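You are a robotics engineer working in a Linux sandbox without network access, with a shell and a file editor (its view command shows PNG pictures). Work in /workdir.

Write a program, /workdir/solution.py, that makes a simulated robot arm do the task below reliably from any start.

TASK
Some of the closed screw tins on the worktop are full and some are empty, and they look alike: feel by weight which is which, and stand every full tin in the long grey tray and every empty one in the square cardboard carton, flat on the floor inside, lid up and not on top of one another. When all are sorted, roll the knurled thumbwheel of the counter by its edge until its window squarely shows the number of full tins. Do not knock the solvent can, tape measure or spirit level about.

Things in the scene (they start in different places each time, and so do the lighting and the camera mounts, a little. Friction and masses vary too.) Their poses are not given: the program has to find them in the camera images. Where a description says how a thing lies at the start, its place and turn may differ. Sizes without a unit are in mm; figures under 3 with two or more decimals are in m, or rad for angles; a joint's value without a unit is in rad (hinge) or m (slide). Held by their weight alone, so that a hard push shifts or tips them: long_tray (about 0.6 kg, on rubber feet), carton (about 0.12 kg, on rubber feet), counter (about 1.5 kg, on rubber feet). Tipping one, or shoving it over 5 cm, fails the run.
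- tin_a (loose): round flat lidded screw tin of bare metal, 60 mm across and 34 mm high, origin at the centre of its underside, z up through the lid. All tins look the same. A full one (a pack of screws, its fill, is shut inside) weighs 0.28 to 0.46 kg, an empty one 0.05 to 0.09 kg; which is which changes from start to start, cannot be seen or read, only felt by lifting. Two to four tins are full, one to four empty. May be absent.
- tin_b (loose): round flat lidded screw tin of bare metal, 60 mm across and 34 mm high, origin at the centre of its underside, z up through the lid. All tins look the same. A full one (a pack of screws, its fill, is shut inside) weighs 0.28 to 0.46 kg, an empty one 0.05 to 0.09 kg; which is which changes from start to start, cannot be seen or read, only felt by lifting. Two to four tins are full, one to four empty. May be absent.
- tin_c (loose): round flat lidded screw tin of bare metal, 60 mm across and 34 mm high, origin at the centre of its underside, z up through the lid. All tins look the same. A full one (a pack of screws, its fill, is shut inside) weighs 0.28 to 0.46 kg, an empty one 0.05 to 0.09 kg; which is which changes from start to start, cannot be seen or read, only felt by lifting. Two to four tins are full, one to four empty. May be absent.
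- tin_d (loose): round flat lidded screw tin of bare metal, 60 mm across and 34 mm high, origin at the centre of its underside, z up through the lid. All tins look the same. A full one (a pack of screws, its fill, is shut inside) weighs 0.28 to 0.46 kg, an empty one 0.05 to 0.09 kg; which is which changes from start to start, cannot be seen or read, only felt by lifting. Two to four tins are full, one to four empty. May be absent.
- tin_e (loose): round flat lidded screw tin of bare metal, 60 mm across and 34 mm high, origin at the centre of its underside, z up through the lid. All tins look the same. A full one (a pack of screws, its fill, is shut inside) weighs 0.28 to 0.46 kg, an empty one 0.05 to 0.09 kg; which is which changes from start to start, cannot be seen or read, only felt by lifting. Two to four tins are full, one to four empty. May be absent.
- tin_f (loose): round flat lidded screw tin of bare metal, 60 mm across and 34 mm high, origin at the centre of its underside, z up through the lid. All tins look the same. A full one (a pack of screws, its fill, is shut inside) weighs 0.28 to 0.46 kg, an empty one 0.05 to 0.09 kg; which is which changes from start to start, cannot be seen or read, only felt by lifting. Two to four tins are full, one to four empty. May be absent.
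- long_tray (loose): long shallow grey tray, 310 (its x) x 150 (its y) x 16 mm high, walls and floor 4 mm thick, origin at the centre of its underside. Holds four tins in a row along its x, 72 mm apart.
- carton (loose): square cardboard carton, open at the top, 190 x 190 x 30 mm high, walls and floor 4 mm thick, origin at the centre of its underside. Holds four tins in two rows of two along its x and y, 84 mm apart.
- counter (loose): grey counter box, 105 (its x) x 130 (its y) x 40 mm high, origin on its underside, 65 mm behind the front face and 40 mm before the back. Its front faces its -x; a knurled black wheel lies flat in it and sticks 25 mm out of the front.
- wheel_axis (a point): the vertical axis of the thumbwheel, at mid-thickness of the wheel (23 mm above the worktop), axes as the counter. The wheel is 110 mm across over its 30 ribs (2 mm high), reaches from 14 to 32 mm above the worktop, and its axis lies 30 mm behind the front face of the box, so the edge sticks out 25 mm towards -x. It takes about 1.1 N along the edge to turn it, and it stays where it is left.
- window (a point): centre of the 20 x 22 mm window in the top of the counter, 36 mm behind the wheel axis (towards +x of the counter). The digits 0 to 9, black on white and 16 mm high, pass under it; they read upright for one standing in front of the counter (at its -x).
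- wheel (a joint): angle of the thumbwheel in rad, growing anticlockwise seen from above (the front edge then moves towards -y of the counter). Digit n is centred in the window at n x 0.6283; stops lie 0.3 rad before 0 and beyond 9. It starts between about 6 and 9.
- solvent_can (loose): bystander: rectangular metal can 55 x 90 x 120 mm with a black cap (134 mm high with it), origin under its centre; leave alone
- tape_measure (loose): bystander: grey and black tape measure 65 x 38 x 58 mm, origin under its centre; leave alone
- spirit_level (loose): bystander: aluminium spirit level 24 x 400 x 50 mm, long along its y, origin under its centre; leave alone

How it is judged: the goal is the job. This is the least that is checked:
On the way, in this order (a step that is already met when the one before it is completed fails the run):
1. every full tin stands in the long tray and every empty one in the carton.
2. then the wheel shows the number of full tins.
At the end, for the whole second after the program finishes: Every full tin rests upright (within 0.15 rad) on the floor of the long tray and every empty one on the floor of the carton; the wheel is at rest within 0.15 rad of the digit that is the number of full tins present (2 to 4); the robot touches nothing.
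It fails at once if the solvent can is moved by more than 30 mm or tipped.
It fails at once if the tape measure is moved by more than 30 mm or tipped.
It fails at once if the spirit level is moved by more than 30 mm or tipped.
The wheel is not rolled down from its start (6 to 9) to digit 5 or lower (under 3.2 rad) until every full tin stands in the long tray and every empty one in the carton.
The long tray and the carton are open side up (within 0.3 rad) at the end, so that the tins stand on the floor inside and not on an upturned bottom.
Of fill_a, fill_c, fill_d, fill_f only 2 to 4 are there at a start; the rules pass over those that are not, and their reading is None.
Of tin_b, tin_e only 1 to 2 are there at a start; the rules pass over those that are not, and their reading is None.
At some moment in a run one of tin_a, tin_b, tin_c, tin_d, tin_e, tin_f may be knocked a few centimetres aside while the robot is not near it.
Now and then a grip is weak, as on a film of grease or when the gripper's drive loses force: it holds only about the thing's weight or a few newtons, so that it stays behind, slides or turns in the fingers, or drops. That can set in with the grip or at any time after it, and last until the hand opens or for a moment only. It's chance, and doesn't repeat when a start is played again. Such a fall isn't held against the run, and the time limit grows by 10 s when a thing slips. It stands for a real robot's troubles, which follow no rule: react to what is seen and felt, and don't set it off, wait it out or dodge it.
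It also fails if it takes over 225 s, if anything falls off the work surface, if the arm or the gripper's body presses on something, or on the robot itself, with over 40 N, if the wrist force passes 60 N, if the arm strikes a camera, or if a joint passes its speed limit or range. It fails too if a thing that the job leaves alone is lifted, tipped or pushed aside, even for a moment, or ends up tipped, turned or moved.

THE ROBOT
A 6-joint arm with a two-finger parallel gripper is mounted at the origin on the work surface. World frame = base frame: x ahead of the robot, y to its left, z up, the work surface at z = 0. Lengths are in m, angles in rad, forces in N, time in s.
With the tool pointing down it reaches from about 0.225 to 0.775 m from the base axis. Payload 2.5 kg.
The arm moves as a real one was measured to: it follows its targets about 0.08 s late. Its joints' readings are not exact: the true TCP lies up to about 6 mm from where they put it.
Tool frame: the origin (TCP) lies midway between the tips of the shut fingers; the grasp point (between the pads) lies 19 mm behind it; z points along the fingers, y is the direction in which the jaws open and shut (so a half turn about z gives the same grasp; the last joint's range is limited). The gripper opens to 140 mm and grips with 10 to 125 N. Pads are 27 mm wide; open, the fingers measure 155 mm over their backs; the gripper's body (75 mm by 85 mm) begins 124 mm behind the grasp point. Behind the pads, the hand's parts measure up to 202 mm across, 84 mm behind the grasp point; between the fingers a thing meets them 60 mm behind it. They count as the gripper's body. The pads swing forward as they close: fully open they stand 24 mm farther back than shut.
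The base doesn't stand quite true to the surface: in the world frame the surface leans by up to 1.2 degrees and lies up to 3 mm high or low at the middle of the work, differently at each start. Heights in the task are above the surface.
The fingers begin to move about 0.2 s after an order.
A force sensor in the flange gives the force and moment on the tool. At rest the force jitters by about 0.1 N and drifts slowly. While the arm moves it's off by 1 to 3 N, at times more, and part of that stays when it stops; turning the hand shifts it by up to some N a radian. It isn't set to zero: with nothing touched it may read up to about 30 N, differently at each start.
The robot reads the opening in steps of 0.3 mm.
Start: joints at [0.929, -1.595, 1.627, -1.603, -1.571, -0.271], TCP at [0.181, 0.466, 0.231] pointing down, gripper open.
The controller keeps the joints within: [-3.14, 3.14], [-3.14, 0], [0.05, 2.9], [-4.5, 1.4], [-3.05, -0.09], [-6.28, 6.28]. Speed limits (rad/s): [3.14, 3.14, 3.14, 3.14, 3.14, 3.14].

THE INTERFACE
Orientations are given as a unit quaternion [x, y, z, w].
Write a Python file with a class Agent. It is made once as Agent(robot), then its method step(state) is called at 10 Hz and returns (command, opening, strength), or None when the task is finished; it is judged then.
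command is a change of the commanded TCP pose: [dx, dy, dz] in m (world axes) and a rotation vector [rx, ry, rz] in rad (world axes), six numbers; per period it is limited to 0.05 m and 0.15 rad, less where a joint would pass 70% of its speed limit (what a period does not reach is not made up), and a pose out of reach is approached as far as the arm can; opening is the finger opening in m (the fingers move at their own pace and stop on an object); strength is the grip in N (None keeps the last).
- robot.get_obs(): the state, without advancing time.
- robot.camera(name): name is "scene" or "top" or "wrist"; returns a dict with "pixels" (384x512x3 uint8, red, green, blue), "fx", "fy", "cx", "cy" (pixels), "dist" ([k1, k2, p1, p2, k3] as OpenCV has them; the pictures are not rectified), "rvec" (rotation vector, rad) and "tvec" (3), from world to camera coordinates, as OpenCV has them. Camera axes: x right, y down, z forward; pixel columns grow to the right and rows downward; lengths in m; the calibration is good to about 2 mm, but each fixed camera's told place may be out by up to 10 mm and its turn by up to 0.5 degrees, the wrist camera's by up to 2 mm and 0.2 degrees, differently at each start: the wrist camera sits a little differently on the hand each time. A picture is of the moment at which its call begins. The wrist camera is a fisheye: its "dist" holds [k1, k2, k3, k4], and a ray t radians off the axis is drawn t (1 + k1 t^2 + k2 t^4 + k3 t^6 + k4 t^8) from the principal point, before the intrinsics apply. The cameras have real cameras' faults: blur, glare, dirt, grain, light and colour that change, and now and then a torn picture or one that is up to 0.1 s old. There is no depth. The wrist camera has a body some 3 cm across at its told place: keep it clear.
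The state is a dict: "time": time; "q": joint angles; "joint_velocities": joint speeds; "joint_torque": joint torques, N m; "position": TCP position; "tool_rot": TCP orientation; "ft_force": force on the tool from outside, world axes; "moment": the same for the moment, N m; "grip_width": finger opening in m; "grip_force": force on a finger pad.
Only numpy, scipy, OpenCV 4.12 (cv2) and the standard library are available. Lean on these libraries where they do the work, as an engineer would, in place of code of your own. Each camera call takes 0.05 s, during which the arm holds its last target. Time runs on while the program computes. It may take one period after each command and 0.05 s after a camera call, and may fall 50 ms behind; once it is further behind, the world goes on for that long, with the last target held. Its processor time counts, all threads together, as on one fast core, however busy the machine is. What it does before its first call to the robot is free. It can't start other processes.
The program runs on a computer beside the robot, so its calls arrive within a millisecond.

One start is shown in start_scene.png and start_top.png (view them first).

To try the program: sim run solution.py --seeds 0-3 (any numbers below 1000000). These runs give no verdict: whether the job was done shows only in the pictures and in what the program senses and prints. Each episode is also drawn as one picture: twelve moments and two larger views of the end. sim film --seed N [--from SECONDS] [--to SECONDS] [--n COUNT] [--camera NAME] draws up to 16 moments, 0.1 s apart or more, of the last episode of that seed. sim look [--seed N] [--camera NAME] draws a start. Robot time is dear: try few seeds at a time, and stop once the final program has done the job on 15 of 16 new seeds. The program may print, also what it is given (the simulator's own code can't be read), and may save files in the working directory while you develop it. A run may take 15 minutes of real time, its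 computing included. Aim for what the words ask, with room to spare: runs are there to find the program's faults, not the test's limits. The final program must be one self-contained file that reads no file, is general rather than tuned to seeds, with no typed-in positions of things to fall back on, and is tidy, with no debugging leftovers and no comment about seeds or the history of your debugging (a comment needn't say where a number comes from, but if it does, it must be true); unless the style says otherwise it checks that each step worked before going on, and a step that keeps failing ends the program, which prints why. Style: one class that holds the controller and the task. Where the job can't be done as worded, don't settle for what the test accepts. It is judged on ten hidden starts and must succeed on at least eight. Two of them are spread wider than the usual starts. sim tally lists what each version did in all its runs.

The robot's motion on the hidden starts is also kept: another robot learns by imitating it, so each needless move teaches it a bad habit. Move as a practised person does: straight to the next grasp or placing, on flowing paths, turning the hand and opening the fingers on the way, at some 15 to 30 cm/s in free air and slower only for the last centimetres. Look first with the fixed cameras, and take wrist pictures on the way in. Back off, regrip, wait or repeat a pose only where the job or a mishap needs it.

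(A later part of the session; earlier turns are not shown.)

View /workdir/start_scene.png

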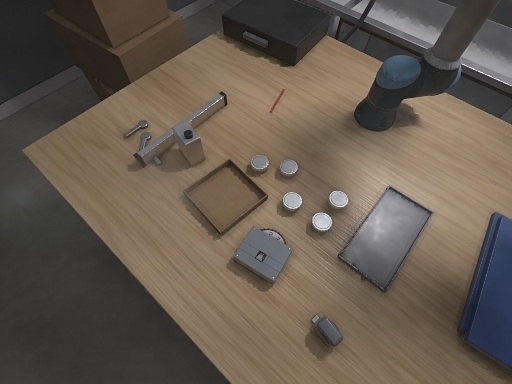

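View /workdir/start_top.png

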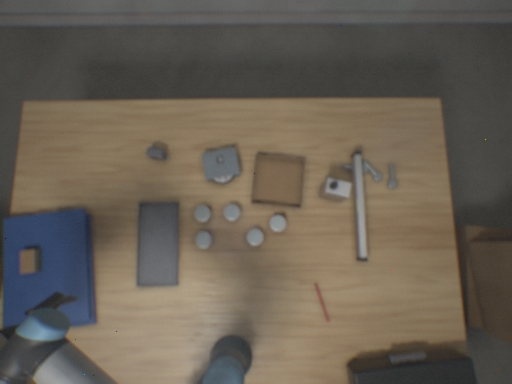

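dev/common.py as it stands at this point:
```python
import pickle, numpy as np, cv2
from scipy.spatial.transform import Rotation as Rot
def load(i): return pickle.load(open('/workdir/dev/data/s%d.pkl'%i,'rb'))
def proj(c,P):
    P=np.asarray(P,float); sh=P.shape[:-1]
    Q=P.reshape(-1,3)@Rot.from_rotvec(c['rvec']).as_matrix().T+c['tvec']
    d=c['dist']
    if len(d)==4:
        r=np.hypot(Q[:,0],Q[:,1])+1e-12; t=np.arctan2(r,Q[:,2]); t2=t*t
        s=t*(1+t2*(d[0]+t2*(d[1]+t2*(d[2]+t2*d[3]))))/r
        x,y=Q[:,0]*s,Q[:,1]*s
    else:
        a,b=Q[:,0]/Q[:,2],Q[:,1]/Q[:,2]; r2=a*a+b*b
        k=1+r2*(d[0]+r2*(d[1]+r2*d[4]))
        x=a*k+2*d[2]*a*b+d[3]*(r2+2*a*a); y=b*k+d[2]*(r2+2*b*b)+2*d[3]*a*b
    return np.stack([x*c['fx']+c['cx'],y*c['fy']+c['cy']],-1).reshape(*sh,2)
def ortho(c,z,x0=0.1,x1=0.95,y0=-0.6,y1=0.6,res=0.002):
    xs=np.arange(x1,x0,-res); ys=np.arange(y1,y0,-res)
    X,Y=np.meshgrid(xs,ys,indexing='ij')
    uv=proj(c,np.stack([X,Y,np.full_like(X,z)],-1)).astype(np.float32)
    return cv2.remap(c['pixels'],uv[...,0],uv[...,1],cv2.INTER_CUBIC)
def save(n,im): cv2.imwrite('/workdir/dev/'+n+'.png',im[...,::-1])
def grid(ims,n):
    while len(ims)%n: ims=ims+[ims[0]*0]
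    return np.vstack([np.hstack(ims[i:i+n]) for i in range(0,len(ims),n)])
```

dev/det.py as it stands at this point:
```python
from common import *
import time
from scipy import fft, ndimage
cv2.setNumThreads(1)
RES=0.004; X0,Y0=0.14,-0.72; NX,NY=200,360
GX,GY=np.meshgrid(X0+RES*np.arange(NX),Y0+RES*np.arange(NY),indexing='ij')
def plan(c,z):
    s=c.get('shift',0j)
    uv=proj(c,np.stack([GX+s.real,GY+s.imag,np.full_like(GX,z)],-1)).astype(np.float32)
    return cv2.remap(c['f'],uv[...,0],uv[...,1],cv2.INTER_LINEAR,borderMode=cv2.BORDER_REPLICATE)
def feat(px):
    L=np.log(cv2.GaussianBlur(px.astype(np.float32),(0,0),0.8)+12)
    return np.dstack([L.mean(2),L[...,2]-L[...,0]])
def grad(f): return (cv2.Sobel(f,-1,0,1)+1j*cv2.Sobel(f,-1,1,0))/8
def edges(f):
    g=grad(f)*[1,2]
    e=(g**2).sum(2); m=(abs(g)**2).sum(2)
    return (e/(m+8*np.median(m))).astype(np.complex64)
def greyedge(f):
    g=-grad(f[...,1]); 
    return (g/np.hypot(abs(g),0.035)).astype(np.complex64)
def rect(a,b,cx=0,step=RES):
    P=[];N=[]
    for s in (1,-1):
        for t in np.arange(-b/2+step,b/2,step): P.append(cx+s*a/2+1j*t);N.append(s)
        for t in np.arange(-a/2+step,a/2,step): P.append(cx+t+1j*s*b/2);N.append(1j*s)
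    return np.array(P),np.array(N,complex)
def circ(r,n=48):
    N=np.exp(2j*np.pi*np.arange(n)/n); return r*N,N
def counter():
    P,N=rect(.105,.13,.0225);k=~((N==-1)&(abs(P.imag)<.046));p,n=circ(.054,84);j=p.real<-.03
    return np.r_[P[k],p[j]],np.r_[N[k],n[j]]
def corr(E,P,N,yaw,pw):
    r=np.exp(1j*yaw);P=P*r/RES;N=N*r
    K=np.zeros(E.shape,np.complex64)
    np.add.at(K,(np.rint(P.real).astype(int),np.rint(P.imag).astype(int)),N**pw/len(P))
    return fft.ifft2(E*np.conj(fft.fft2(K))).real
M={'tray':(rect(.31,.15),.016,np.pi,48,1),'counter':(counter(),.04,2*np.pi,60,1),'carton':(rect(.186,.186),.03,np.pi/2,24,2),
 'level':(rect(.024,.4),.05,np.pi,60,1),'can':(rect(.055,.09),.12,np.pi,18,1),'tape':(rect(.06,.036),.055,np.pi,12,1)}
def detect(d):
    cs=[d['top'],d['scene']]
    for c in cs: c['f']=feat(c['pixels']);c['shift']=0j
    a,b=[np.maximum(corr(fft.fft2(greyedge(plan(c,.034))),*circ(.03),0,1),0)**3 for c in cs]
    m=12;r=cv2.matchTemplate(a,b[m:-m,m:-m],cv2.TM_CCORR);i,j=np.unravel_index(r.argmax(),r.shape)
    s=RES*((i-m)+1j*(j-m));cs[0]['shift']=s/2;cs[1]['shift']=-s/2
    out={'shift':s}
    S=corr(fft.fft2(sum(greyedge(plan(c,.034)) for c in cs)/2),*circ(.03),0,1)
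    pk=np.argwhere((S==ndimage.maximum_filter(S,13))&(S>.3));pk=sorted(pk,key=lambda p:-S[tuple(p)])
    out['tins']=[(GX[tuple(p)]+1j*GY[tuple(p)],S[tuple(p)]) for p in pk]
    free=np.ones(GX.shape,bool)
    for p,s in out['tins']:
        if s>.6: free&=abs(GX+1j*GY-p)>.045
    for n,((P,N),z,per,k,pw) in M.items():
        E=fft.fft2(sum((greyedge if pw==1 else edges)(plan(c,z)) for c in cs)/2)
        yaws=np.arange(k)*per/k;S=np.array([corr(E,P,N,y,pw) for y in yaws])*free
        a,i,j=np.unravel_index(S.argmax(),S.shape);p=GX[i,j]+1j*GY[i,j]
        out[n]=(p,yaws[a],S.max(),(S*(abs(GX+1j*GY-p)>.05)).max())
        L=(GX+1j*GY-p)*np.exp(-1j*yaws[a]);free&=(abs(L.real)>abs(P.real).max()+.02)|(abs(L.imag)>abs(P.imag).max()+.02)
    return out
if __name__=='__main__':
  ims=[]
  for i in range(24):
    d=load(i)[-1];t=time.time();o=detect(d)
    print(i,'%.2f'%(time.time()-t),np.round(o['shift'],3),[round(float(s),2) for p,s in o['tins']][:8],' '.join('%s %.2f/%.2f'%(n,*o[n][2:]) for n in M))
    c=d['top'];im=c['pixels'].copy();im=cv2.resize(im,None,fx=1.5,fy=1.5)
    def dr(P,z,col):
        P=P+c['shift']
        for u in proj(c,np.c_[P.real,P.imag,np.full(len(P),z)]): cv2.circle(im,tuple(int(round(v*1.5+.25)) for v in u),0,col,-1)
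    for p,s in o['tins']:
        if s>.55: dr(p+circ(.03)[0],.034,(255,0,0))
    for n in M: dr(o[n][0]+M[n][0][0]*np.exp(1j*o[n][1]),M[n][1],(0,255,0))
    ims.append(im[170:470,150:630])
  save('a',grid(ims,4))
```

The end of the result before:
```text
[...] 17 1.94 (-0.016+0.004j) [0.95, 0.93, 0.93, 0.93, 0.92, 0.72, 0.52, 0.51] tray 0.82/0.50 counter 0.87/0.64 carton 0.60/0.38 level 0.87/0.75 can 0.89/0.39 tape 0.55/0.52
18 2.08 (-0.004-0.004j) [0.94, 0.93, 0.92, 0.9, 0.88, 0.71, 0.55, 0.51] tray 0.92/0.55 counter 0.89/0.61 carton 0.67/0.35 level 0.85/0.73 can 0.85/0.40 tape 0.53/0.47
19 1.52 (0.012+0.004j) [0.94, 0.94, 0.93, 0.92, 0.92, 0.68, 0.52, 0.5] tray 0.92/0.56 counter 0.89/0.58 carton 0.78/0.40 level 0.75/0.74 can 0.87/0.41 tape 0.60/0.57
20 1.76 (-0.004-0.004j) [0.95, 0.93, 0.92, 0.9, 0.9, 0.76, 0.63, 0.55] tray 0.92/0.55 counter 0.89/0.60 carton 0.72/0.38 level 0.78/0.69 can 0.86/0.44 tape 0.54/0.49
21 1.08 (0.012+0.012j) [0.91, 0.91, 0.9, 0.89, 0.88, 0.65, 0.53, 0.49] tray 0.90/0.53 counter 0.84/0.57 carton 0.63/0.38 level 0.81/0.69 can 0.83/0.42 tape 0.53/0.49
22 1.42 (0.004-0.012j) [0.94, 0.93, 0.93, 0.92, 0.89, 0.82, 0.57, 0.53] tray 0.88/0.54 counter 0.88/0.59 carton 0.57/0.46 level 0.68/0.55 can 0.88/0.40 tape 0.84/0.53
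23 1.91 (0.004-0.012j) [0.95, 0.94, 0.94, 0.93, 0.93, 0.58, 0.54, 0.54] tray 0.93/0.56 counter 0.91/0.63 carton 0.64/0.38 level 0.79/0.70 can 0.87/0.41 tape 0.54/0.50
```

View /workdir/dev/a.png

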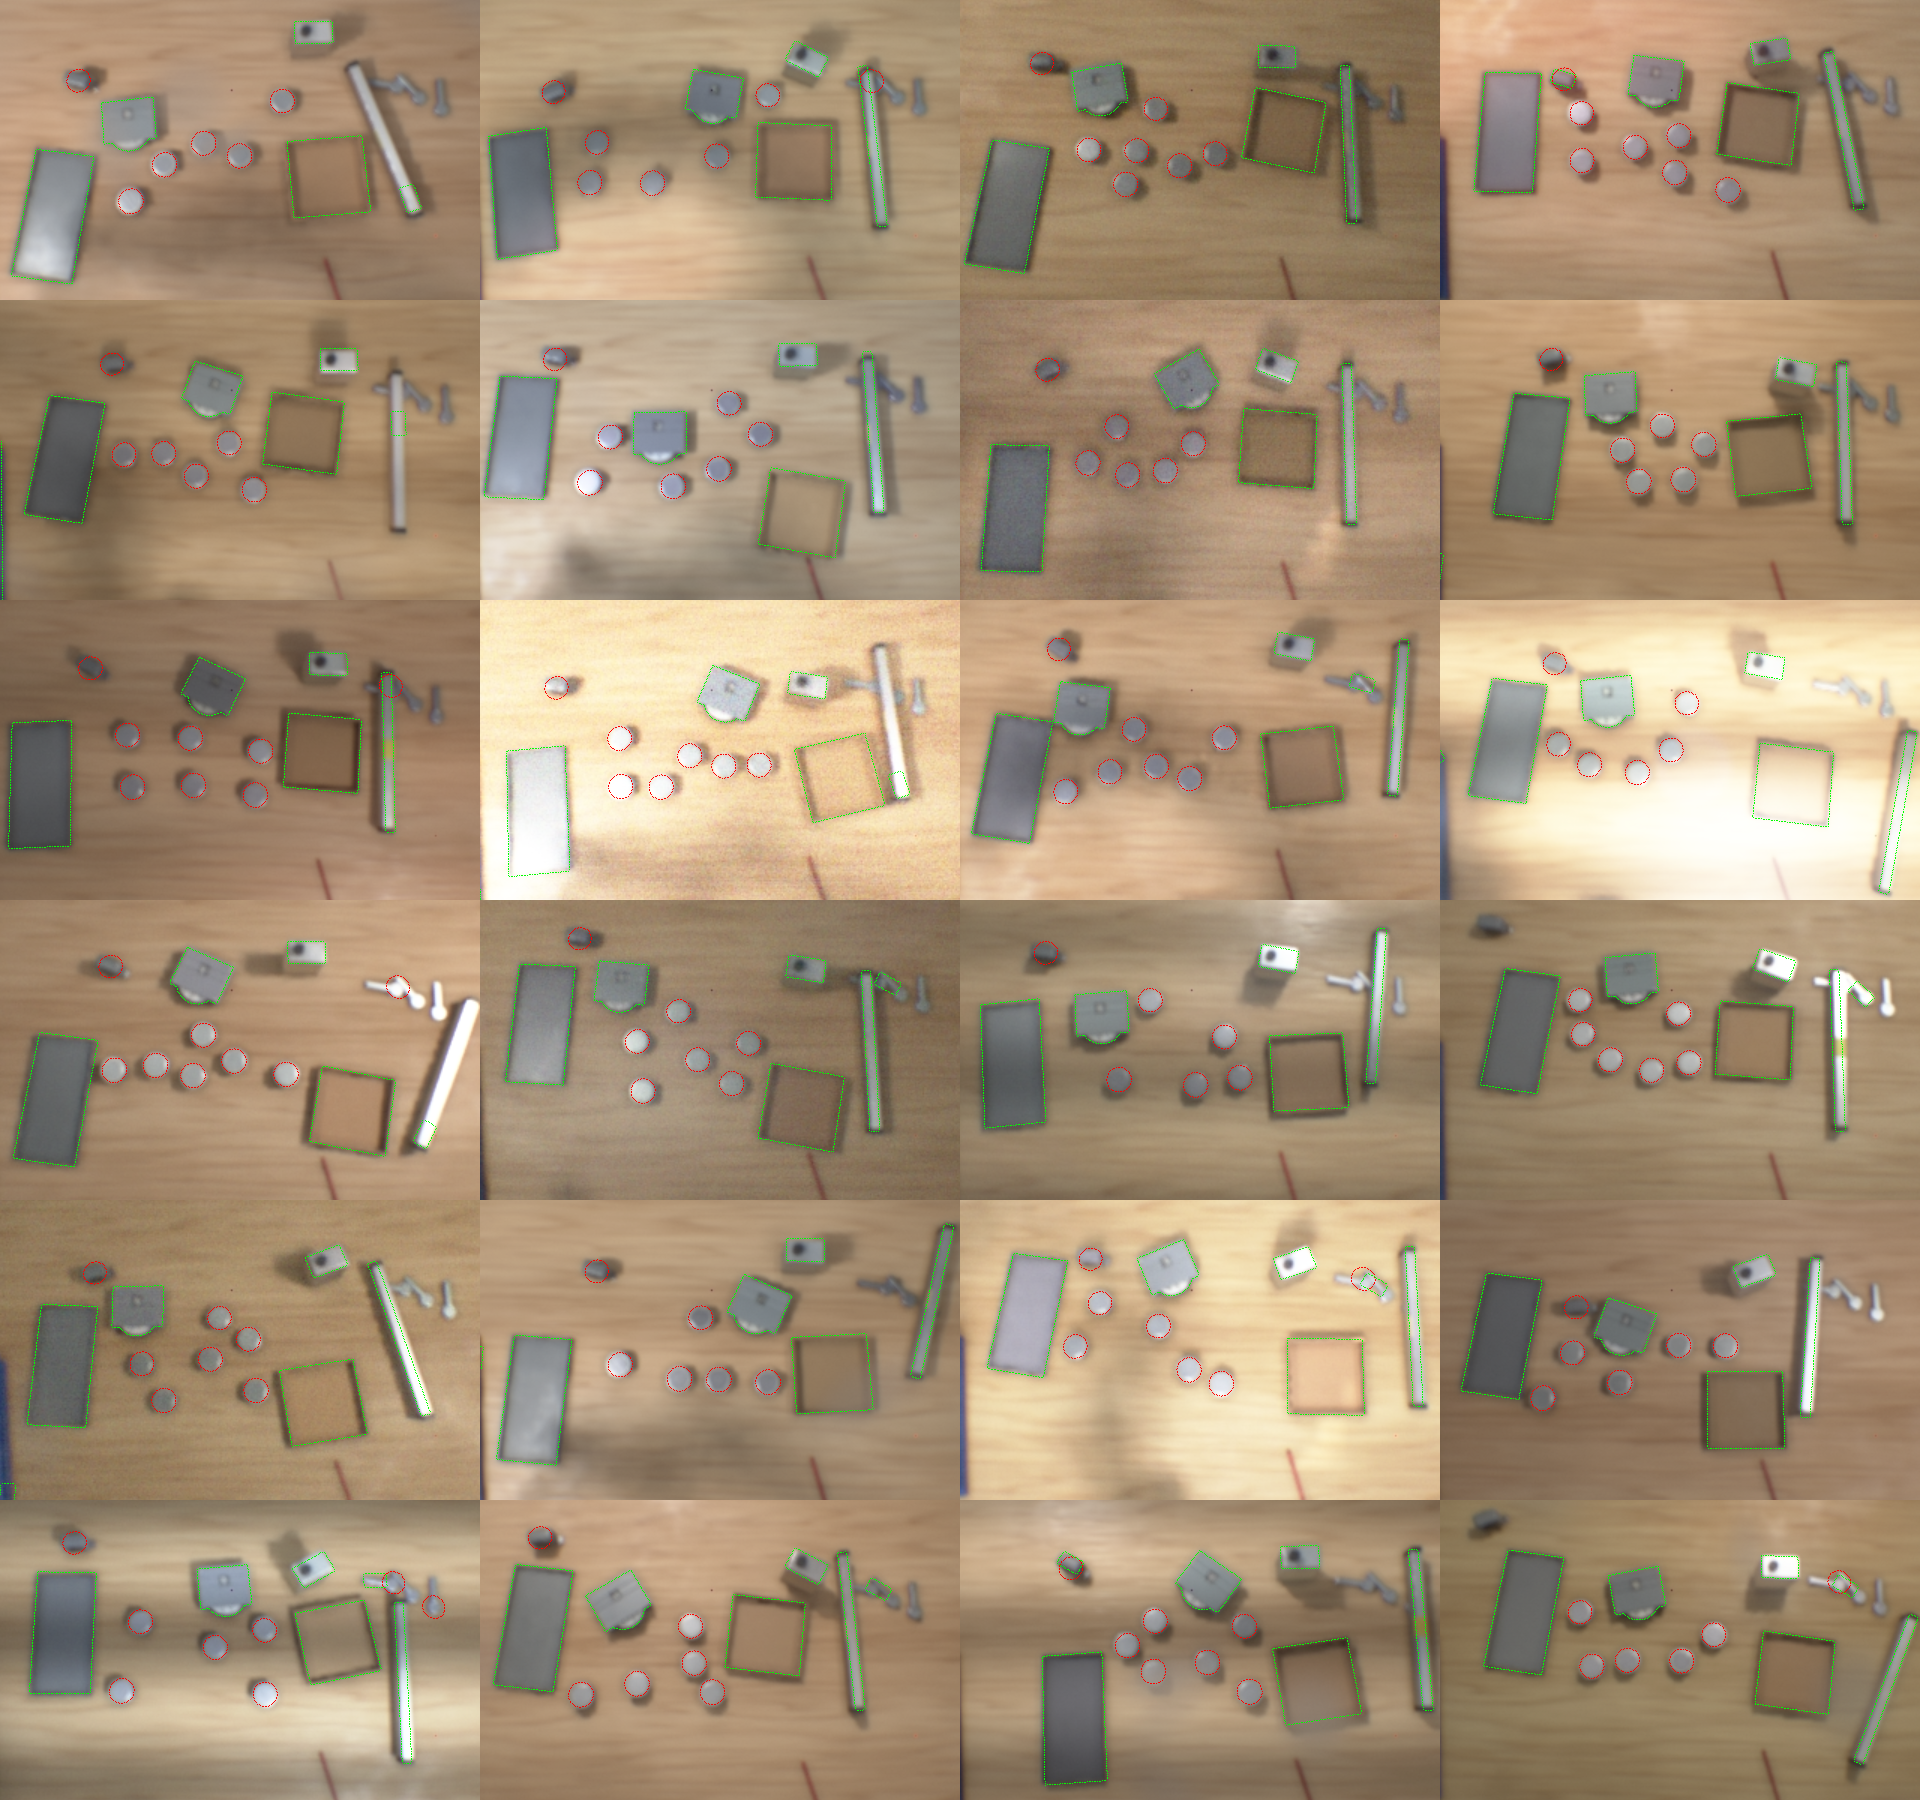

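```bash
cd /workdir/dev; cat > explore.py <<'E'
import sys; sys.path.insert(0,'/workdir/dev')
exec(open('/workdir/dev/common.py').read()); exec(open('/workdir/dev/det.py').read().split("if __name__")[0].replace('from common import *',''))
class Agent:
    def __init__(s, robot):
        s.r=robot; s.log=[]; s.pics=[]; s.g=s.run(); s.open=.14; s.tag=''
    def step(s, st):
        s.st=st
        c=next(s.g,None)
        s.log.append((s.tag,st,s.p.copy()))
        if c is None:
            pickle.dump((s.log,s.pics,s.o),open('/workdir/dev/data/ex.pkl','wb')); return None
        return c,s.open,40
    def pic(s,n='wrist'): s.pics.append((s.tag,s.r.get_obs(),s.r.camera(n)))
    def move(s,x,z,yaw,v=.2,pics=0):
        g=np.array([x.real,x.imag,z,yaw]);a=s.p.copy()
        n=int(np.ceil(10*max(.3,1.5*np.linalg.norm((g-a)[:3])/v,1.5*abs(g-a)[3]/1.3)))
        for k in range(1,n+1):
            t=k/n;q=a+(g-a)*t*t*(3-2*t);d=q-s.p;s.p=q
            if pics and k%pics==0: s.pic()
            yield [d[0],d[1],d[2],0,0,d[3]]
    def wait(s,n):
        for _ in range(n): yield [0]*6
    def run(s):
        s.p=np.r_[s.st['position'],1.2]
        s.o=o=detect({n:s.r.camera(n) for n in ('top','scene')})
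        tins=[p for p,sc in o['tins'] if sc>.85]
        for i,p in enumerate(tins):
            ys=np.arange(-1.5,1.6,.1)
            oth=[q for q in tins if q!=p]+[o['counter'][0]]
            yaw=max(ys,key=lambda y:min(abs(p+sg*.06j*np.exp(1j*y)-q) for q in oth for sg in(1,-1))-.005*abs(y))
            s.tag='app%d'%i; s.open=.1
            yield from s.move(p,.1,yaw,pics=5)
            yield from s.wait(2); s.pic()
            yield from s.move(p,.016,yaw,.15,pics=3)
            s.tag='close%d'%i; yield from s.wait(3); s.pic(); s.open=0
            yield from s.wait(12); s.pic()
            s.tag='lift%d'%i; yield from s.move(p,.04 if i%2 else .08,yaw,.15)
            s.tag='hold%d'%i; yield from s.wait(10); s.pic()
            s.tag='down%d'%i; yield from s.move(p,.0165,yaw,.1); s.open=.09
            yield from s.wait(8)
            yield from s.move(p,.1,yaw)
        for n in ('tray','carton'):
            s.tag=n; yield from s.move(o[n][0],.1,0,pics=6); yield from s.wait(3); s.pic()
        p,y=o['counter'][:2]; u=np.exp(1j*y); s.open=0; s.tag='counter'
        yield from s.move(p-.09*u,.1,y,pics=6); yield from s.wait(3); s.pic()
        yield from s.move(p-.09*u,.02,y); yield from s.wait(3); s.pic(); s.pic('scene'); s.pic('top')
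        s.tag='touch'; f0=s.st['ft_force']
        for k in range(70):
            if np.linalg.norm(s.st['ft_force']-f0)>7: break
            d=.0005*u; s.p[:2]+=d.real,d.imag; yield [d.real,d.imag,0,0,0,0]
        yield from s.wait(5); s.pic(); s.pic('scene')
E
cd ..; sim run dev/explore.py --seeds 2
```

```text
seed 2: ran (74.58 s, 1.57 s of it while the program computed)
  peaks (forces smoothed over 0.04 s; joint_speed as a share of its limit): {'wrist_N': 26.07, 'joint_speed': 0.3}
seed 2 drawn, picture: /workdir/pics/film_25_2.png
1 run
```

```bash
cd /workdir/dev; cp data/ex.pkl data/ex2.pkl; python3 -c "
from common import *
np.set_printoptions(precision=2,suppress=True,linewidth=200)
log,pics,o=pickle.load(open('data/ex.pkl','rb'))
f0=log[0][1]['ft_force']
for t,s,p in log:
  if t[-1] in '012' and t[:3]!='dow' or t=='touch': print(t,'%.2f'%s['time'],s['position']*1000,(s['position']-p[:3])*1000,s['ft_force']-f0,'%.1f %.1f'%(s['grip_width']*1000,s['grip_force']),s['joint_torque'][1:4])
print([(i,p[0]) for i,p in enumerate(pics)])
" | cut -c1-900 | awk 'NR<75 || /^(close|lift|hold)1/ || /touch/ || /^\[/'
```

View /workdir/pics/film_25_2.png

```text
app0 0.00 [181.17 466.03 231.19] [-0.55  0.55  0.16] [0. 0. 0.] 140.1 0.0 [-23.13 -23.64  -2.64]
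app0 1.77 [181.37 465.85 231.16] [-1.95  2.01  0.61] [-0.16 -0.31 -0.01] 140.1 0.0 [-23.22 -23.54  -2.59]
app0 1.88 [182.19 465.01 230.9 ] [-3.75  3.83  1.13] [ 0.14 -0.77  0.03] 140.1 0.0 [-23.18 -23.3   -2.61]
app0 1.98 [184.04 463.12 230.35] [-5.49  5.6   1.65] [-0.37  0.33 -1.03] 117.6 0.0 [-23.08 -23.46  -2.62]
app0 2.08 [186.9  460.22 229.52] [-7.16  7.29  2.15] [-0.07 -0.17 -0.92] 100.1 0.0 [-22.83 -23.44  -2.59]
app0 2.23 [190.96 456.11 228.29] [-8.5   8.67  2.53] [-1.02  0.61 -0.19] 100.1 0.0 [-22.86 -22.73  -2.59]
app0 2.33 [195.47 451.52 226.97] [-10.22  10.42   3.05] [-0.44  0.25  0.2 ] 100.1 0.0 [-22.3  -23.4   -2.61]
app0 2.42 [201.08 445.85 225.33] [-11.64  11.89   3.49] [-1.16  0.88  0.24] 100.1 0.0 [-21.84 -23.57  -2.56]
app0 2.52 [207.51 439.31 223.41] [-12.98  13.25   3.87] [-0.56 -0.06  0.31] 100.1 0.0 [-21.45 -23.62  -2.6 ]
app0 2.62 [214.74 431.99 221.27] [-14.23  14.54   4.24] [ 0.1  -1.05  0.12] 100.1 0.0 [-21.06 -23.63  -2.58]
app0 2.77 [223.15 423.44 218.8 ] [-14.95  15.27   4.48] [-0.54  1.4  -0.71] 100.1 0.0 [-20.94 -22.11  -2.55]
app0 2.88 [231.32 415.15 216.37] [-16.52  16.87   4.93] [-1.11  0.25 -0.64] 100.1 0.0 [-20.24 -23.66  -2.5 ]
app0 2.98 [240.58 405.74 213.61] [-17.55  17.93   5.22] [ 0.04 -1.06  0.15] 100.1 0.0 [-19.67 -23.7   -2.59]
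app0 3.08 [250.5  395.7  210.71] [-18.46  18.89   5.53] [-0.31 -0.56 -0.31] 100.1 0.0 [-19.27 -23.7   -2.55]
app0 3.17 [260.93 385.12 207.63] [-19.32  19.79   5.8 ] [ 0.06 -1.52  0.31] 100.1 0.0 [-18.89 -23.71  -2.55]
app0 3.33 [272.52 373.34 204.22] [-19.46  19.93   5.86] [-0.52 -0.48  0.39] 100.1 0.0 [-18.23 -22.02  -2.64]
app0 3.42 [283.28 362.44 201.01] [-20.81  21.33   6.24] [-1.27 -1.13  0.3 ] 100.1 0.0 [-18.34 -23.7   -2.61]
app0 3.52 [295.08 350.45 197.51] [-21.46  21.99   6.42] [ 0.22 -0.33  0.96] 100.1 0.0 [-18.11 -23.75  -2.55]
app0 3.62 [307.29 338.06 193.88] [-21.99  22.54   6.57] [-1.35 -2.02 -0.05] 100.1 0.0 [-17.96 -23.73  -2.53]
app0 3.73 [319.81 325.34 190.18] [-22.45  23.03   6.72] [-1.51 -1.52  0.89] 100.1 0.0 [-17.82 -23.7   -2.55]
app0 3.88 [333.39 311.54 186.22] [-22.07  22.63   6.66] [-2.02  0.5   1.53] 100.1 0.0 [-16.22 -22.39  -2.57]
app0 3.98 [345.64 299.12 182.55] [-23.17  23.78   6.95] [-0.86  0.53 -0.12] 100.1 0.0 [-18.   -23.6   -2.55]
app0 4.08 [358.86 285.67 178.55] [-23.41  24.02   6.94] [ 0.85 -1.28 -0.58] 100.1 0.0 [-18.25 -23.63  -2.59]
app0 4.17 [372.24 272.08 174.64] [-23.57  24.18   7.04] [-3.7  -0.44  0.37] 100.1 0.0 [-18.55 -23.54  -2.57]
app0 4.28 [385.72 258.37 170.64] [-23.64  24.25   7.06] [-0.52 -0.37  1.24] 100.1 0.0 [-18.96 -23.52  -2.54]
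app0 4.42 [400.06 243.78 166.42] [-22.83  23.41   6.84] [-3.58  0.04  0.02] 100.1 0.0 [-16.44 -23.05  -2.66]
app0 4.53 [412.84 230.87 162.71] [-23.52  24.17   7.12] [-3.3  -0.69  1.05] 100.1 0.0 [-20.   -23.35  -2.57]
app0 4.62 [426.33 217.15 158.69] [-23.38  24.03   7.05] [-2.17 -2.15  0.84] 100.1 0.0 [-20.91 -23.31  -2.62]
app0 4.72 [439.75 203.47 154.68] [-23.15  23.75   6.95] [-0.58 -0.8   0.33] 100.1 0.0 [-21.61 -23.24  -2.6 ]
app0 4.83 [453.04 189.95 150.71] [-22.85  23.43   6.83] [-1.59  0.68 -0.76] 100.1 0.0 [-22.51 -23.22  -2.57]
app0 4.97 [466.95 175.74 146.57] [-21.68  22.17   6.47] [-3.3  -0.26 -1.32] 100.1 0.0 [-19.15 -23.66  -2.67]
app0 5.08 [479.11 163.47 143.05] [-21.96  22.56   6.63] [-1.16 -0.53 -1.01] 100.1 0.0 [-24.06 -23.01  -2.6 ]
app0 5.17 [491.74 150.57 139.26] [-21.44  21.96   6.43] [-2.09 -1.59 -0.77] 100.1 0.0 [-25.39 -22.84  -2.49]
app0 5.28 [504.1  138.   135.57] [-20.82  21.3    6.22] [-1.32 -0.1   0.5 ] 100.1 0.0 [-26.4  -22.78  -2.59]
app0 5.38 [516.12 125.77 132.02] [-20.09  20.56   6.01] [-2.78  0.41 -0.96] 100.1 0.0 [-27.44 -22.71  -2.58]
app0 5.53 [528.41 113.24 128.33] [-18.62  19.02   5.53] [-4.73  0.46 -0.01] 100.1 0.0 [-23.99 -24.02  -2.79]
app0 5.62 [538.93 102.61 125.31] [-18.4   18.86   5.56] [-2.37 -0.43  0.73] 100.1 0.0 [-29.15 -22.72  -2.67]
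app0 5.72 [549.58  91.75 122.1 ] [-17.49  17.89   5.23] [-1.16 -1.04  0.89] 100.1 0.0 [-30.54 -22.56  -2.56]
app0 5.83 [559.75  81.38 119.09] [-16.45  16.8    4.93] [-2.16 -0.7   0.3 ] 100.1 0.0 [-31.49 -22.41  -2.57]
app0 5.92 [569.3   71.63 116.21] [-15.37  15.66   4.56] [-3.13 -2.25  0.58] 100.1 0.0 [-32.35 -22.49  -2.57]
app0 6.08 [578.81  61.98 113.39] [-13.63  13.91   4.04] [-4.01  0.55  1.28] 100.1 0.0 [-29.53 -23.9   -2.68]
app0 6.17 [586.61  54.14 111.18] [-12.86  13.21   3.92] [-2.07  0.47  0.25] 100.1 0.0 [-33.89 -22.42  -2.71]
app0 6.28 [594.16  46.37 108.88] [-11.55  11.78   3.46] [-2.19 -2.3  -0.48] 100.1 0.0 [-34.92 -22.31  -2.64]
app0 6.38 [600.96  39.42 106.82] [-10.15  10.31   3.  ] [-2.72  0.56 -0.32] 100.1 0.0 [-35.63 -22.24  -2.63]
app0 6.47 [606.98  33.29 105.02] [-8.65  8.78  2.54] [-2.16  0.04 -0.09] 100.1 0.0 [-36.34 -22.29  -2.57]
app0 6.62 [612.48  27.72 103.4 ] [-6.75  6.87  1.98] [-3.17 -0.44  0.17] 100.1 0.0 [-34.53 -23.4   -2.6 ]
app0 6.72 [616.47  23.67 102.25] [-5.37  5.48  1.61] [-1.6   1.01 -0.68] 100.1 0.0 [-37.06 -22.26  -2.63]
app0 6.83 [619.81  20.27 101.23] [-3.65  3.72  1.06] [-1.75 -0.2   0.79] 100.1 0.0 [-37.67 -22.28  -2.61]
app0 6.92 [622.19  17.8  100.53] [-1.81  1.8   0.53] [-2.26 -0.28  0.44] 100.1 0.0 [-37.91 -22.24  -2.58]
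app0 7.03 [623.52  16.45 100.11] [-0.48  0.45  0.11] [-2.4  -0.21  0.16] 100.1 0.0 [-38.02 -22.3   -2.63]
app0 7.12 [623.96  16.01  99.97] [-0.04  0.01 -0.03] [-2.69 -0.46  0.09] 100.1 0.0 [-37.73 -22.38  -2.55]
app0 7.22 [624.01  15.98  99.99] [ 0.01 -0.02  2.87] [-3.15 -0.28  0.06] 100.1 0.0 [-37.41 -22.67  -2.59]
app0 7.38 [624.11  15.99  99.18] [ 0.11 -0.01  9.78] [-2.85  0.45  0.68] 100.1 0.0 [-36.24 -21.55  -2.62]
app0 7.47 [624.19  16.01  95.05] [ 0.19  0.01 16.83] [-2.52 -0.87  1.02] 100.1 0.0 [-35.48 -20.67  -2.65]
app0 7.62 [624.28  15.95  86.16] [ 0.28 -0.05 21.19] [-2.27 -0.86  1.44] 100.1 0.0 [-33.93 -18.9   -2.49]
app0 7.72 [624.23  15.96  74.98] [ 0.23 -0.04 23.95] [-2.68 -1.23 -0.99] 100.1 0.0 [-36.87 -21.61  -2.51]
app0 7.83 [624.14  15.99  61.52] [ 0.14 -0.01 23.75] [-3.11 -1.62  1.38] 100.1 0.0 [-37.73 -21.98  -2.55]
app0 7.97 [624.22  15.93  47.09] [ 0.22 -0.07 20.49] [-2.54 -0.68  1.82] 100.1 0.0 [-34.18 -18.3   -2.45]
app0 8.07 [624.07  16.01  35.14] [ 0.07  0.01 16.26] [-3.35 -0.05  1.71] 100.1 0.0 [-39.36 -22.18  -2.59]
app0 8.18 [623.92  16.04  24.87] [-0.08  0.04  8.87] [-2.52 -0.79 -0.31] 100.1 0.0 [-40.54 -22.63  -2.58]
close0 8.32 [623.93  16.02  17.94] [-0.07  0.02  1.94] [-2.12 -0.42  0.03] 100.1 0.0 [-38.58 -20.73  -2.56]
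close0 8.43 [623.89  16.    16.1 ] [-0.11  0.    0.1 ] [-1.48 -0.77  0.1 ] 100.1 0.0 [-40.27 -21.74  -2.57]
close0 8.53 [623.97  16.01  15.96] [-0.03  0.01 -0.04] [-1.38 -0.65 -0.  ] 100.1 0.0 [-39.12 -20.97  -2.62]
close0 8.62 [624.    16.02  15.99] [-0.    0.02 -0.01] [-1.64 -0.9   0.25] 100.1 0.0 [-38.97 -20.94  -2.64]
close0 8.78 [624.01  16.02  16.01] [0.01 0.02 0.01] [-1.64 -0.86  0.23] 100.1 0.0 [-38.99 -20.91  -2.59]
close0 8.88 [624.01  15.99  16.01] [ 0.01 -0.01  0.01] [-1.54 -0.85 -0.06] 100.1 0.0 [-39.01 -20.87  -2.67]
close0 8.97 [624.    16.    16.01] [0.   0.   0.01] [-1.48 -0.96 -0.08] 77.6 0.0 [-38.96 -20.94  -2.63]
close0 9.07 [624.35  15.88  16.49] [ 0.35 -0.12  0.49] [-0.93  0.09  0.19] 57.5 41.1 [-29.74 -15.76  -1.71]
close0 9.18 [624.41  15.95  16.47] [ 0.41 -0.05  0.47] [-1.66  0.28  4.29] 57.5 41.6 [-36.42 -18.83  -2.11]
close0 9.28 [624.44  15.93  16.5 ] [ 0.44 -0.07  0.5 ] [-1.44  0.14  4.33] 57.5 41.6 [-36.45 -18.81  -2.1 ]
close0 9.38 [624.42  15.96  16.48] [ 0.42 -0.04  0.48] [-1.76  0.14  4.26] 57.5 41.6 [-36.39 -18.78  -2.06]
close0 9.47 [624.42  15.94  16.5 ] [ 0.42 -0.06  0.5 ] [-1.68  0.17  4.36] 57.5 41.6 [-36.3  -18.83  -2.05]
close0 9.57 [624.42  15.95  16.47] [ 0.42 -0.05  0.47] [-1.8   0.09  4.34] 57.5 41.6 [-36.41 -18.8   -2.09]
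close0 9.68 [624.4   15.97  16.46] [ 0.4  -0.03  0.46] [-1.9   0.48  4.46] 57.5 41.6 [-36.37 -18.8   -2.06]
close1 16.43 [515.94  60.01  17.98] [-0.06  0.01  1.98] [-1.72 -0.09  0.07] 100.1 0.0 [-28.06 -19.83  -2.62]
close1 16.52 [515.88  60.01  16.11] [-0.12  0.01  0.11] [-1.87 -0.97 -0.1 ] 100.1 0.0 [-29.55 -20.89  -2.56]
close1 16.62 [515.97  59.99  15.97] [-0.03 -0.01 -0.03] [-2.3  -0.22  0.26] 100.1 0.0 [-28.38 -19.92  -2.6 ]
close1 16.73 [516.02  60.01  16.01] [0.02 0.01 0.01] [-2.22 -0.55  0.25] 100.1 0.0 [-28.4  -19.97  -2.64]
close1 16.88 [516.01  60.    16.02] [0.01 0.   0.02] [-2.27 -0.6   0.36] 100.1 0.0 [-28.39 -20.04  -2.64]
close1 16.98 [516.01  60.02  16.02] [0.01 0.02 0.02] [-2.11 -0.65  0.23] 100.1 0.0 [-28.43 -19.95  -2.65]
close1 17.07 [516.02  60.    16.02] [0.02 0.   0.02] [-2.02 -0.76  0.07] 77.6 0.0 [-28.37 -19.99  -2.57]
close1 17.18 [516.45  59.94  16.47] [ 0.45 -0.06  0.47] [-3.03 -0.24  6.65] 58.4 40.8 [-22.52 -15.07  -1.73]
close1 17.27 [516.41  59.96  16.44] [ 0.41 -0.04  0.44] [-2.82 -0.37  5.62] 58.4 40.7 [-25.53 -17.77  -2.1 ]
close1 17.38 [516.4   59.97  16.39] [ 0.4  -0.03  0.39] [-2.69 -0.06  4.15] 58.4 40.5 [-26.34 -18.28  -2.13]
close1 17.48 [516.11  60.02  16.12] [0.11 0.02 0.12] [-2.09 -0.53 -0.76] 60.9 4.5 [-28.4  -20.01  -2.53]
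close1 17.57 [516.05  60.03  16.04] [0.05 0.03 0.04] [-2.14 -0.26 -0.45] 60.9 3.9 [-28.39 -19.92  -2.6 ]
close1 17.68 [516.05  60.02  16.03] [0.05 0.02 0.03] [-2.1  -0.35 -0.43] 60.9 3.9 [-28.34 -19.85  -2.61]
close1 17.77 [516.05  60.01  16.05] [0.05 0.01 0.05] [-2.11 -0.52 -0.36] 60.9 3.9 [-28.33 -19.81  -2.57]
close1 17.88 [516.05  60.02  16.05] [0.05 0.02 0.05] [-2.08 -0.47 -0.44] 60.9 3.9 [-28.26 -19.83  -2.59]
lift1 17.98 [516.05  60.03  16.05] [ 0.05  0.03 -6.18] [-2.16 -0.56 -0.21] 60.9 3.9 [-28.26 -19.82  -2.66]
lift1 18.12 [515.77  60.04  17.82] [ -0.23   0.04 -15.96] [-6.33  0.92 15.32] 58.1 36.4 [-30.45 -21.56  -2.57]
lift1 18.23 [515.73  60.04  25.21] [ -0.27   0.04 -14.79] [-1.22 -0.47 -1.64] 57.8 42.9 [-30.56 -22.4   -2.7 ]
hold1 18.32 [516.13  60.    34.95] [ 0.13  0.   -5.05] [-1.64 -0.2   0.02] 57.8 42.9 [-25.74 -19.    -2.63]
hold1 18.43 [516.26  59.96  39.74] [ 0.26 -0.04 -0.26] [-2.76 -0.41 -0.11] 57.8 42.9 [-25.25 -18.83  -2.68]
hold1 18.52 [516.04  60.    40.03] [0.04 0.   0.03] [-2.7  -0.15 -1.43] 57.8 42.9 [-27.91 -20.92  -2.68]
hold1 18.62 [515.97  60.02  39.96] [-0.03  0.02 -0.04] [-2.45 -0.43 -1.19] 57.8 42.9 [-28.02 -21.07  -2.68]
hold1 18.73 [515.97  60.02  39.96] [-0.03  0.02 -0.04] [-2.51 -0.22 -1.08] 57.8 42.9 [-28.04 -21.    -2.67]
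hold1 18.82 [515.94  60.01  39.93] [-0.06  0.01 -0.07] [-2.54 -0.36 -1.29] 57.8 42.9 [-28.03 -21.03  -2.7 ]
hold1 18.93 [515.95  60.01  39.96] [-0.05  0.01 -0.04] [-2.56 -0.36 -1.4 ] 57.8 42.9 [-28.01 -21.02  -2.66]
hold1 19.02 [515.96  60.01  39.94] [-0.04  0.01 -0.06] [-2.67 -0.34 -1.14] 57.8 42.9 [-27.99 -21.09  -2.68]
hold1 19.12 [515.97  60.02  39.96] [-0.03  0.02 -0.04] [-2.52 -0.23 -1.11] 57.8 42.9 [-28.   -21.1   -2.69]
hold1 19.23 [515.97  60.02  39.96] [-0.03  0.02 -0.04] [-2.65 -0.13 -1.11] 57.8 42.9 [-28.06 -21.02  -2.68]
touch 67.62 [567.98 137.29  19.98] [-0.48 -0.11 -0.02] [-1.8  -1.39  0.06] 0.0 0.0 [-35.   -20.53  -2.6 ]
touch 67.88 [568.15 137.31  20.03] [-0.8  -0.18  0.03] [-1.34 -1.32 -0.09] 0.0 0.0 [-34.84 -20.74  -2.6 ]
touch 67.97 [568.59 137.44  20.01] [-0.85 -0.16  0.01] [-1.3  -1.8  -0.33] 0.0 0.0 [-35.1  -20.59  -2.57]
touch 68.08 [569.09 137.5   20.02] [-0.84 -0.21  0.02] [-1.75 -0.92  0.1 ] 0.0 0.0 [-35.2  -20.5   -2.54]
touch 68.17 [569.57 137.61  20.02] [-0.84 -0.19  0.02] [-1.07 -1.38  0.27] 0.0 0.0 [-35.2  -20.6   -2.58]
touch 68.28 [570.06 137.72  20.01] [-0.84 -0.19  0.01] [-1.03 -1.5  -0.11] 0.0 0.0 [-35.3  -20.57  -2.6 ]
touch 68.38 [570.55 137.83  20.  ] [-0.84 -0.19 -0.  ] [-0.77 -1.14 -0.06] 0.0 0.0 [-35.31 -20.64  -2.59]
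touch 68.47 [571.03 137.94  20.01] [-0.85 -0.18  0.01] [-0.7  -1.17 -0.35] 0.0 0.0 [-35.35 -20.6   -2.64]
touch 68.58 [571.53 138.04  20.03] [-0.84 -0.18  0.03] [-0.88 -1.2   0.15] 0.0 0.0 [-35.46 -20.59  -2.59]
touch 68.67 [571.99 138.14  19.99] [-0.87 -0.19 -0.01] [-1.17 -0.71  0.18] 0.0 0.0 [-35.47 -20.57  -2.56]
touch 68.78 [572.52 138.25  20.03] [-0.82 -0.18  0.03] [-1.54 -0.91  0.04] 0.0 0.0 [-35.48 -20.64  -2.65]
touch 68.88 [573.   138.36  20.  ] [-0.84 -0.18  0.  ] [-0.77 -1.31  0.15] 0.0 0.0 [-35.5  -20.61  -2.65]
touch 68.97 [573.49 138.44  20.  ] [-0.84 -0.2  -0.  ] [-0.97 -1.51  0.25] 0.0 0.0 [-35.56 -20.61  -2.6 ]
touch 69.08 [573.95 138.56  19.99] [-0.86 -0.19 -0.01] [-0.93 -1.86 -0.31] 0.0 0.0 [-35.69 -20.68  -2.51]
touch 69.17 [574.46 138.67  20.01] [-0.84 -0.18  0.01] [-0.85 -1.15 -0.59] 0.0 0.0 [-35.62 -20.6   -2.6 ]
touch 69.28 [574.94 138.78  20.  ] [-0.85 -0.17  0.  ] [-1.11 -1.25  0.21] 0.0 0.0 [-35.72 -20.64  -2.62]
touch 69.38 [575.45 138.88  20.01] [-0.83 -0.17  0.01] [-1.79 -1.12  0.33] 0.0 0.0 [-35.78 -20.59  -2.65]
touch 69.47 [575.94 138.96  20.02] [-0.83 -0.2   0.02] [-1.76 -1.42  0.31] 0.0 0.0 [-35.89 -20.67  -2.65]
touch 69.58 [576.41 139.09  20.01] [-0.85 -0.18  0.01] [-1.87 -1.18 -0.2 ] 0.0 0.0 [-35.84 -20.63  -2.6 ]
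touch 69.67 [576.91 139.2   20.03] [-0.84 -0.16  0.03] [-1.9  -1.17  0.23] 0.0 0.0 [-35.94 -20.68  -2.59]
touch 69.78 [577.39 139.29  20.01] [-0.84 -0.18  0.01] [-1.91 -1.22  0.17] 0.0 0.0 [-36.   -20.55  -2.65]
touch 69.88 [577.87 139.39  20.  ] [-0.85 -0.19 -0.  ] [-1.64 -1.19 -0.33] 0.0 0.0 [-36.02 -20.69  -2.63]
touch 69.97 [578.37 139.49  20.01] [-0.84 -0.19  0.01] [-1.87 -1.4   0.18] 0.0 0.0 [-36.08 -20.7   -2.6 ]
touch 70.08 [578.86 139.6   20.  ] [-0.85 -0.18  0.  ] [-1.88 -1.48 -0.45] 0.0 0.0 [-36.09 -20.62  -2.64]
touch 70.17 [579.35 139.7   20.  ] [-0.85 -0.18  0.  ] [-1.54 -0.9  -0.03] 0.0 0.0 [-36.17 -20.67  -2.67]
touch 70.28 [579.82 139.82  20.  ] [-0.86 -0.18 -0.  ] [-1.26 -0.75  0.19] 0.0 0.0 [-36.24 -20.71  -2.5 ]
touch 70.38 [580.33 139.9   20.01] [-0.84 -0.19  0.01] [-1.38 -0.56  0.54] 0.0 0.0 [-36.29 -20.65  -2.65]
touch 70.47 [580.83 140.02  20.02] [-0.83 -0.18  0.02] [-1.46 -0.76  0.04] 0.0 0.0 [-36.39 -20.63  -2.5 ]
touch 70.58 [581.28 140.13  19.99] [-0.87 -0.17 -0.01] [-1.2  -0.92  0.64] 0.0 0.0 [-36.41 -20.67  -2.69]
touch 70.67 [581.79 140.22  20.01] [-0.85 -0.19  0.01] [-1.01 -1.53  0.25] 0.0 0.0 [-36.42 -20.6   -2.64]
touch 70.78 [582.27 140.34  20.01] [-0.86 -0.17  0.01] [-1.   -1.25  0.73] 0.0 0.0 [-36.55 -20.7   -2.61]
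touch 70.88 [582.77 140.42  20.  ] [-0.85 -0.19  0.  ] [-1.09 -1.39  0.94] 0.0 0.0 [-36.58 -20.71  -2.62]
touch 70.97 [583.25 140.56  20.  ] [-0.86 -0.16 -0.  ] [-1.37 -1.4   0.53] 0.0 0.0 [-36.59 -20.68  -2.62]
touch 71.08 [583.76 140.63  20.02] [-0.83 -0.19  0.02] [-0.91 -1.54 -0.01] 0.0 0.0 [-36.68 -20.7   -2.61]
touch 71.17 [584.24 140.75  20.02] [-0.84 -0.18  0.02] [-1.19 -1.34 -0.1 ] 0.0 0.0 [-36.73 -20.73  -2.6 ]
touch 71.28 [584.71 140.84  20.  ] [-0.87 -0.19 -0.  ] [-1.39 -0.91 -0.04] 0.0 0.0 [-36.83 -20.75  -2.58]
touch 71.38 [585.21 140.96  20.  ] [-0.85 -0.17  0.  ] [-1.73 -0.86  0.06] 0.0 0.0 [-36.83 -20.77  -2.59]
touch 71.47 [585.7  141.08  20.01] [-0.85 -0.16  0.01] [-1.76 -0.34 -0.12] 0.0 0.0 [-36.86 -20.65  -2.61]
touch 71.58 [586.2  141.15  20.  ] [-0.84 -0.19  0.  ] [-1.38 -0.8  -0.04] 0.0 0.0 [-36.85 -20.7   -2.59]
touch 71.67 [586.69 141.26  20.  ] [-0.84 -0.19 -0.  ] [-1.85 -0.28  0.58] 0.0 0.0 [-36.95 -20.73  -2.62]
touch 71.78 [587.17 141.38  20.  ] [-0.85 -0.17  0.  ] [-1.38 -0.44  0.68] 0.0 0.0 [-37.04 -20.79  -2.62]
touch 71.88 [587.68 141.48  20.02] [-0.83 -0.17  0.02] [-1.65 -1.13  0.5 ] 0.0 0.0 [-37.06 -20.73  -2.63]
touch 71.97 [588.14 141.58  19.98] [-0.86 -0.18 -0.02] [-1.32 -0.71  0.4 ] 0.0 0.0 [-37.18 -20.68  -2.63]
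touch 72.08 [588.65 141.67  20.03] [-0.83 -0.19  0.03] [-0.88 -0.67  0.63] 0.0 0.0 [-37.18 -20.84  -2.61]
touch 72.17 [589.12 141.81  20.  ] [-0.86 -0.16 -0.  ] [-1.33 -0.94  1.74] 0.0 0.0 [-37.23 -20.8   -2.64]
touch 72.28 [589.63 141.89  19.99] [-0.84 -0.18 -0.01] [-1.11 -0.74  1.36] 0.0 0.0 [-37.27 -20.79  -2.51]
touch 72.38 [590.09 142.    20.01] [-0.86 -0.17  0.01] [-0.67 -0.22  1.58] 0.0 0.0 [-37.34 -20.75  -2.61]
touch 72.47 [590.58 142.11  20.01] [-0.86 -0.17  0.01] [-1.23 -0.16  0.46] 0.0 0.1 [-37.35 -20.8   -2.61]
touch 72.58 [590.85 142.14  19.95] [-1.08 -0.25 -0.05] [-4.89 -0.85  2.42] 0.0 1.9 [-36.57 -21.72  -3.54]
touch 72.67 [590.98 142.2   19.89] [-0.95 -0.18 -0.11] [-8.61 -1.9   5.19] 0.0 3.9 [-35.59 -22.63  -4.6 ]
touch 72.78 [591.13 142.2   19.86] [-0.8  -0.18 -0.14] [-8.98 -1.92  5.71] 0.0 4.0 [-35.53 -22.4   -4.66]
touch 72.88 [591.21 142.23  19.87] [-0.72 -0.15 -0.13] [-9.37 -2.02  5.72] 0.0 4.0 [-35.55 -22.69  -4.78]
touch 72.97 [591.22 142.22  19.86] [-0.71 -0.16 -0.14] [-9.49 -1.94  5.6 ] 0.0 4.0 [-35.46 -22.72  -4.77]
touch 73.08 [591.23 142.24  19.88] [-0.71 -0.14 -0.12] [-9.22 -1.95  5.57] 0.0 4.0 [-35.52 -22.74  -4.72]
touch 73.17 [591.21 142.25  19.88] [-0.72 -0.13 -0.12] [-9.15 -1.87  5.59] 0.0 4.0 [-35.49 -22.69  -4.69]
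[(0, 'app0'), (1, 'app0'), (2, 'app0'), (3, 'app0'), (4, 'app0'), (5, 'app0'), (6, 'app0'), (7, 'app0'), (8, 'app0'), (9, 'app0'), (10, 'app0'), (11, 'app0'), (12, 'app0'), (13, 'close0'), (14, 'close0'), (15, 'hold0'), (16, 'app1'), (17, 'app1'), (18, 'app1'), (19, 'app1'), (20, 'app1'), (21, 'close1'), (22, 'close1'), (23, 'hold1'), (24, 'app2'), (25, 'app2'), (26, 'app2'), (27, 'app2'), (28, 'app2'), (29, 'close2'), (30, 'close2'), (31, 'hold2'), (32, 'app3'), (33, 'app3'), (34, 'app3'), (35, 'app3'), (36, 'app3'), (37, 'close3'), (38, 'close3'), (39, 'hold3'), (40, 'app4'), (41, 'app4'), (42, 'app4'), (43, 'app4'), (44, 'app4'), (45, 'app4'), (46, 'app4'), (47, 'app4'), (48, 'app4'), (49, 'close4'), (50, 'close4'), (51, 'hold4'), (52, 'app5'), (53, 'app5'), (54, 'app5'), (55, 'app5'), (56, 'app5'), (57, 'app5'), (58, 'close5'), (59, 'close5'), (60, 'hold5'), (61, 'tray'), (62, 'tray'
```

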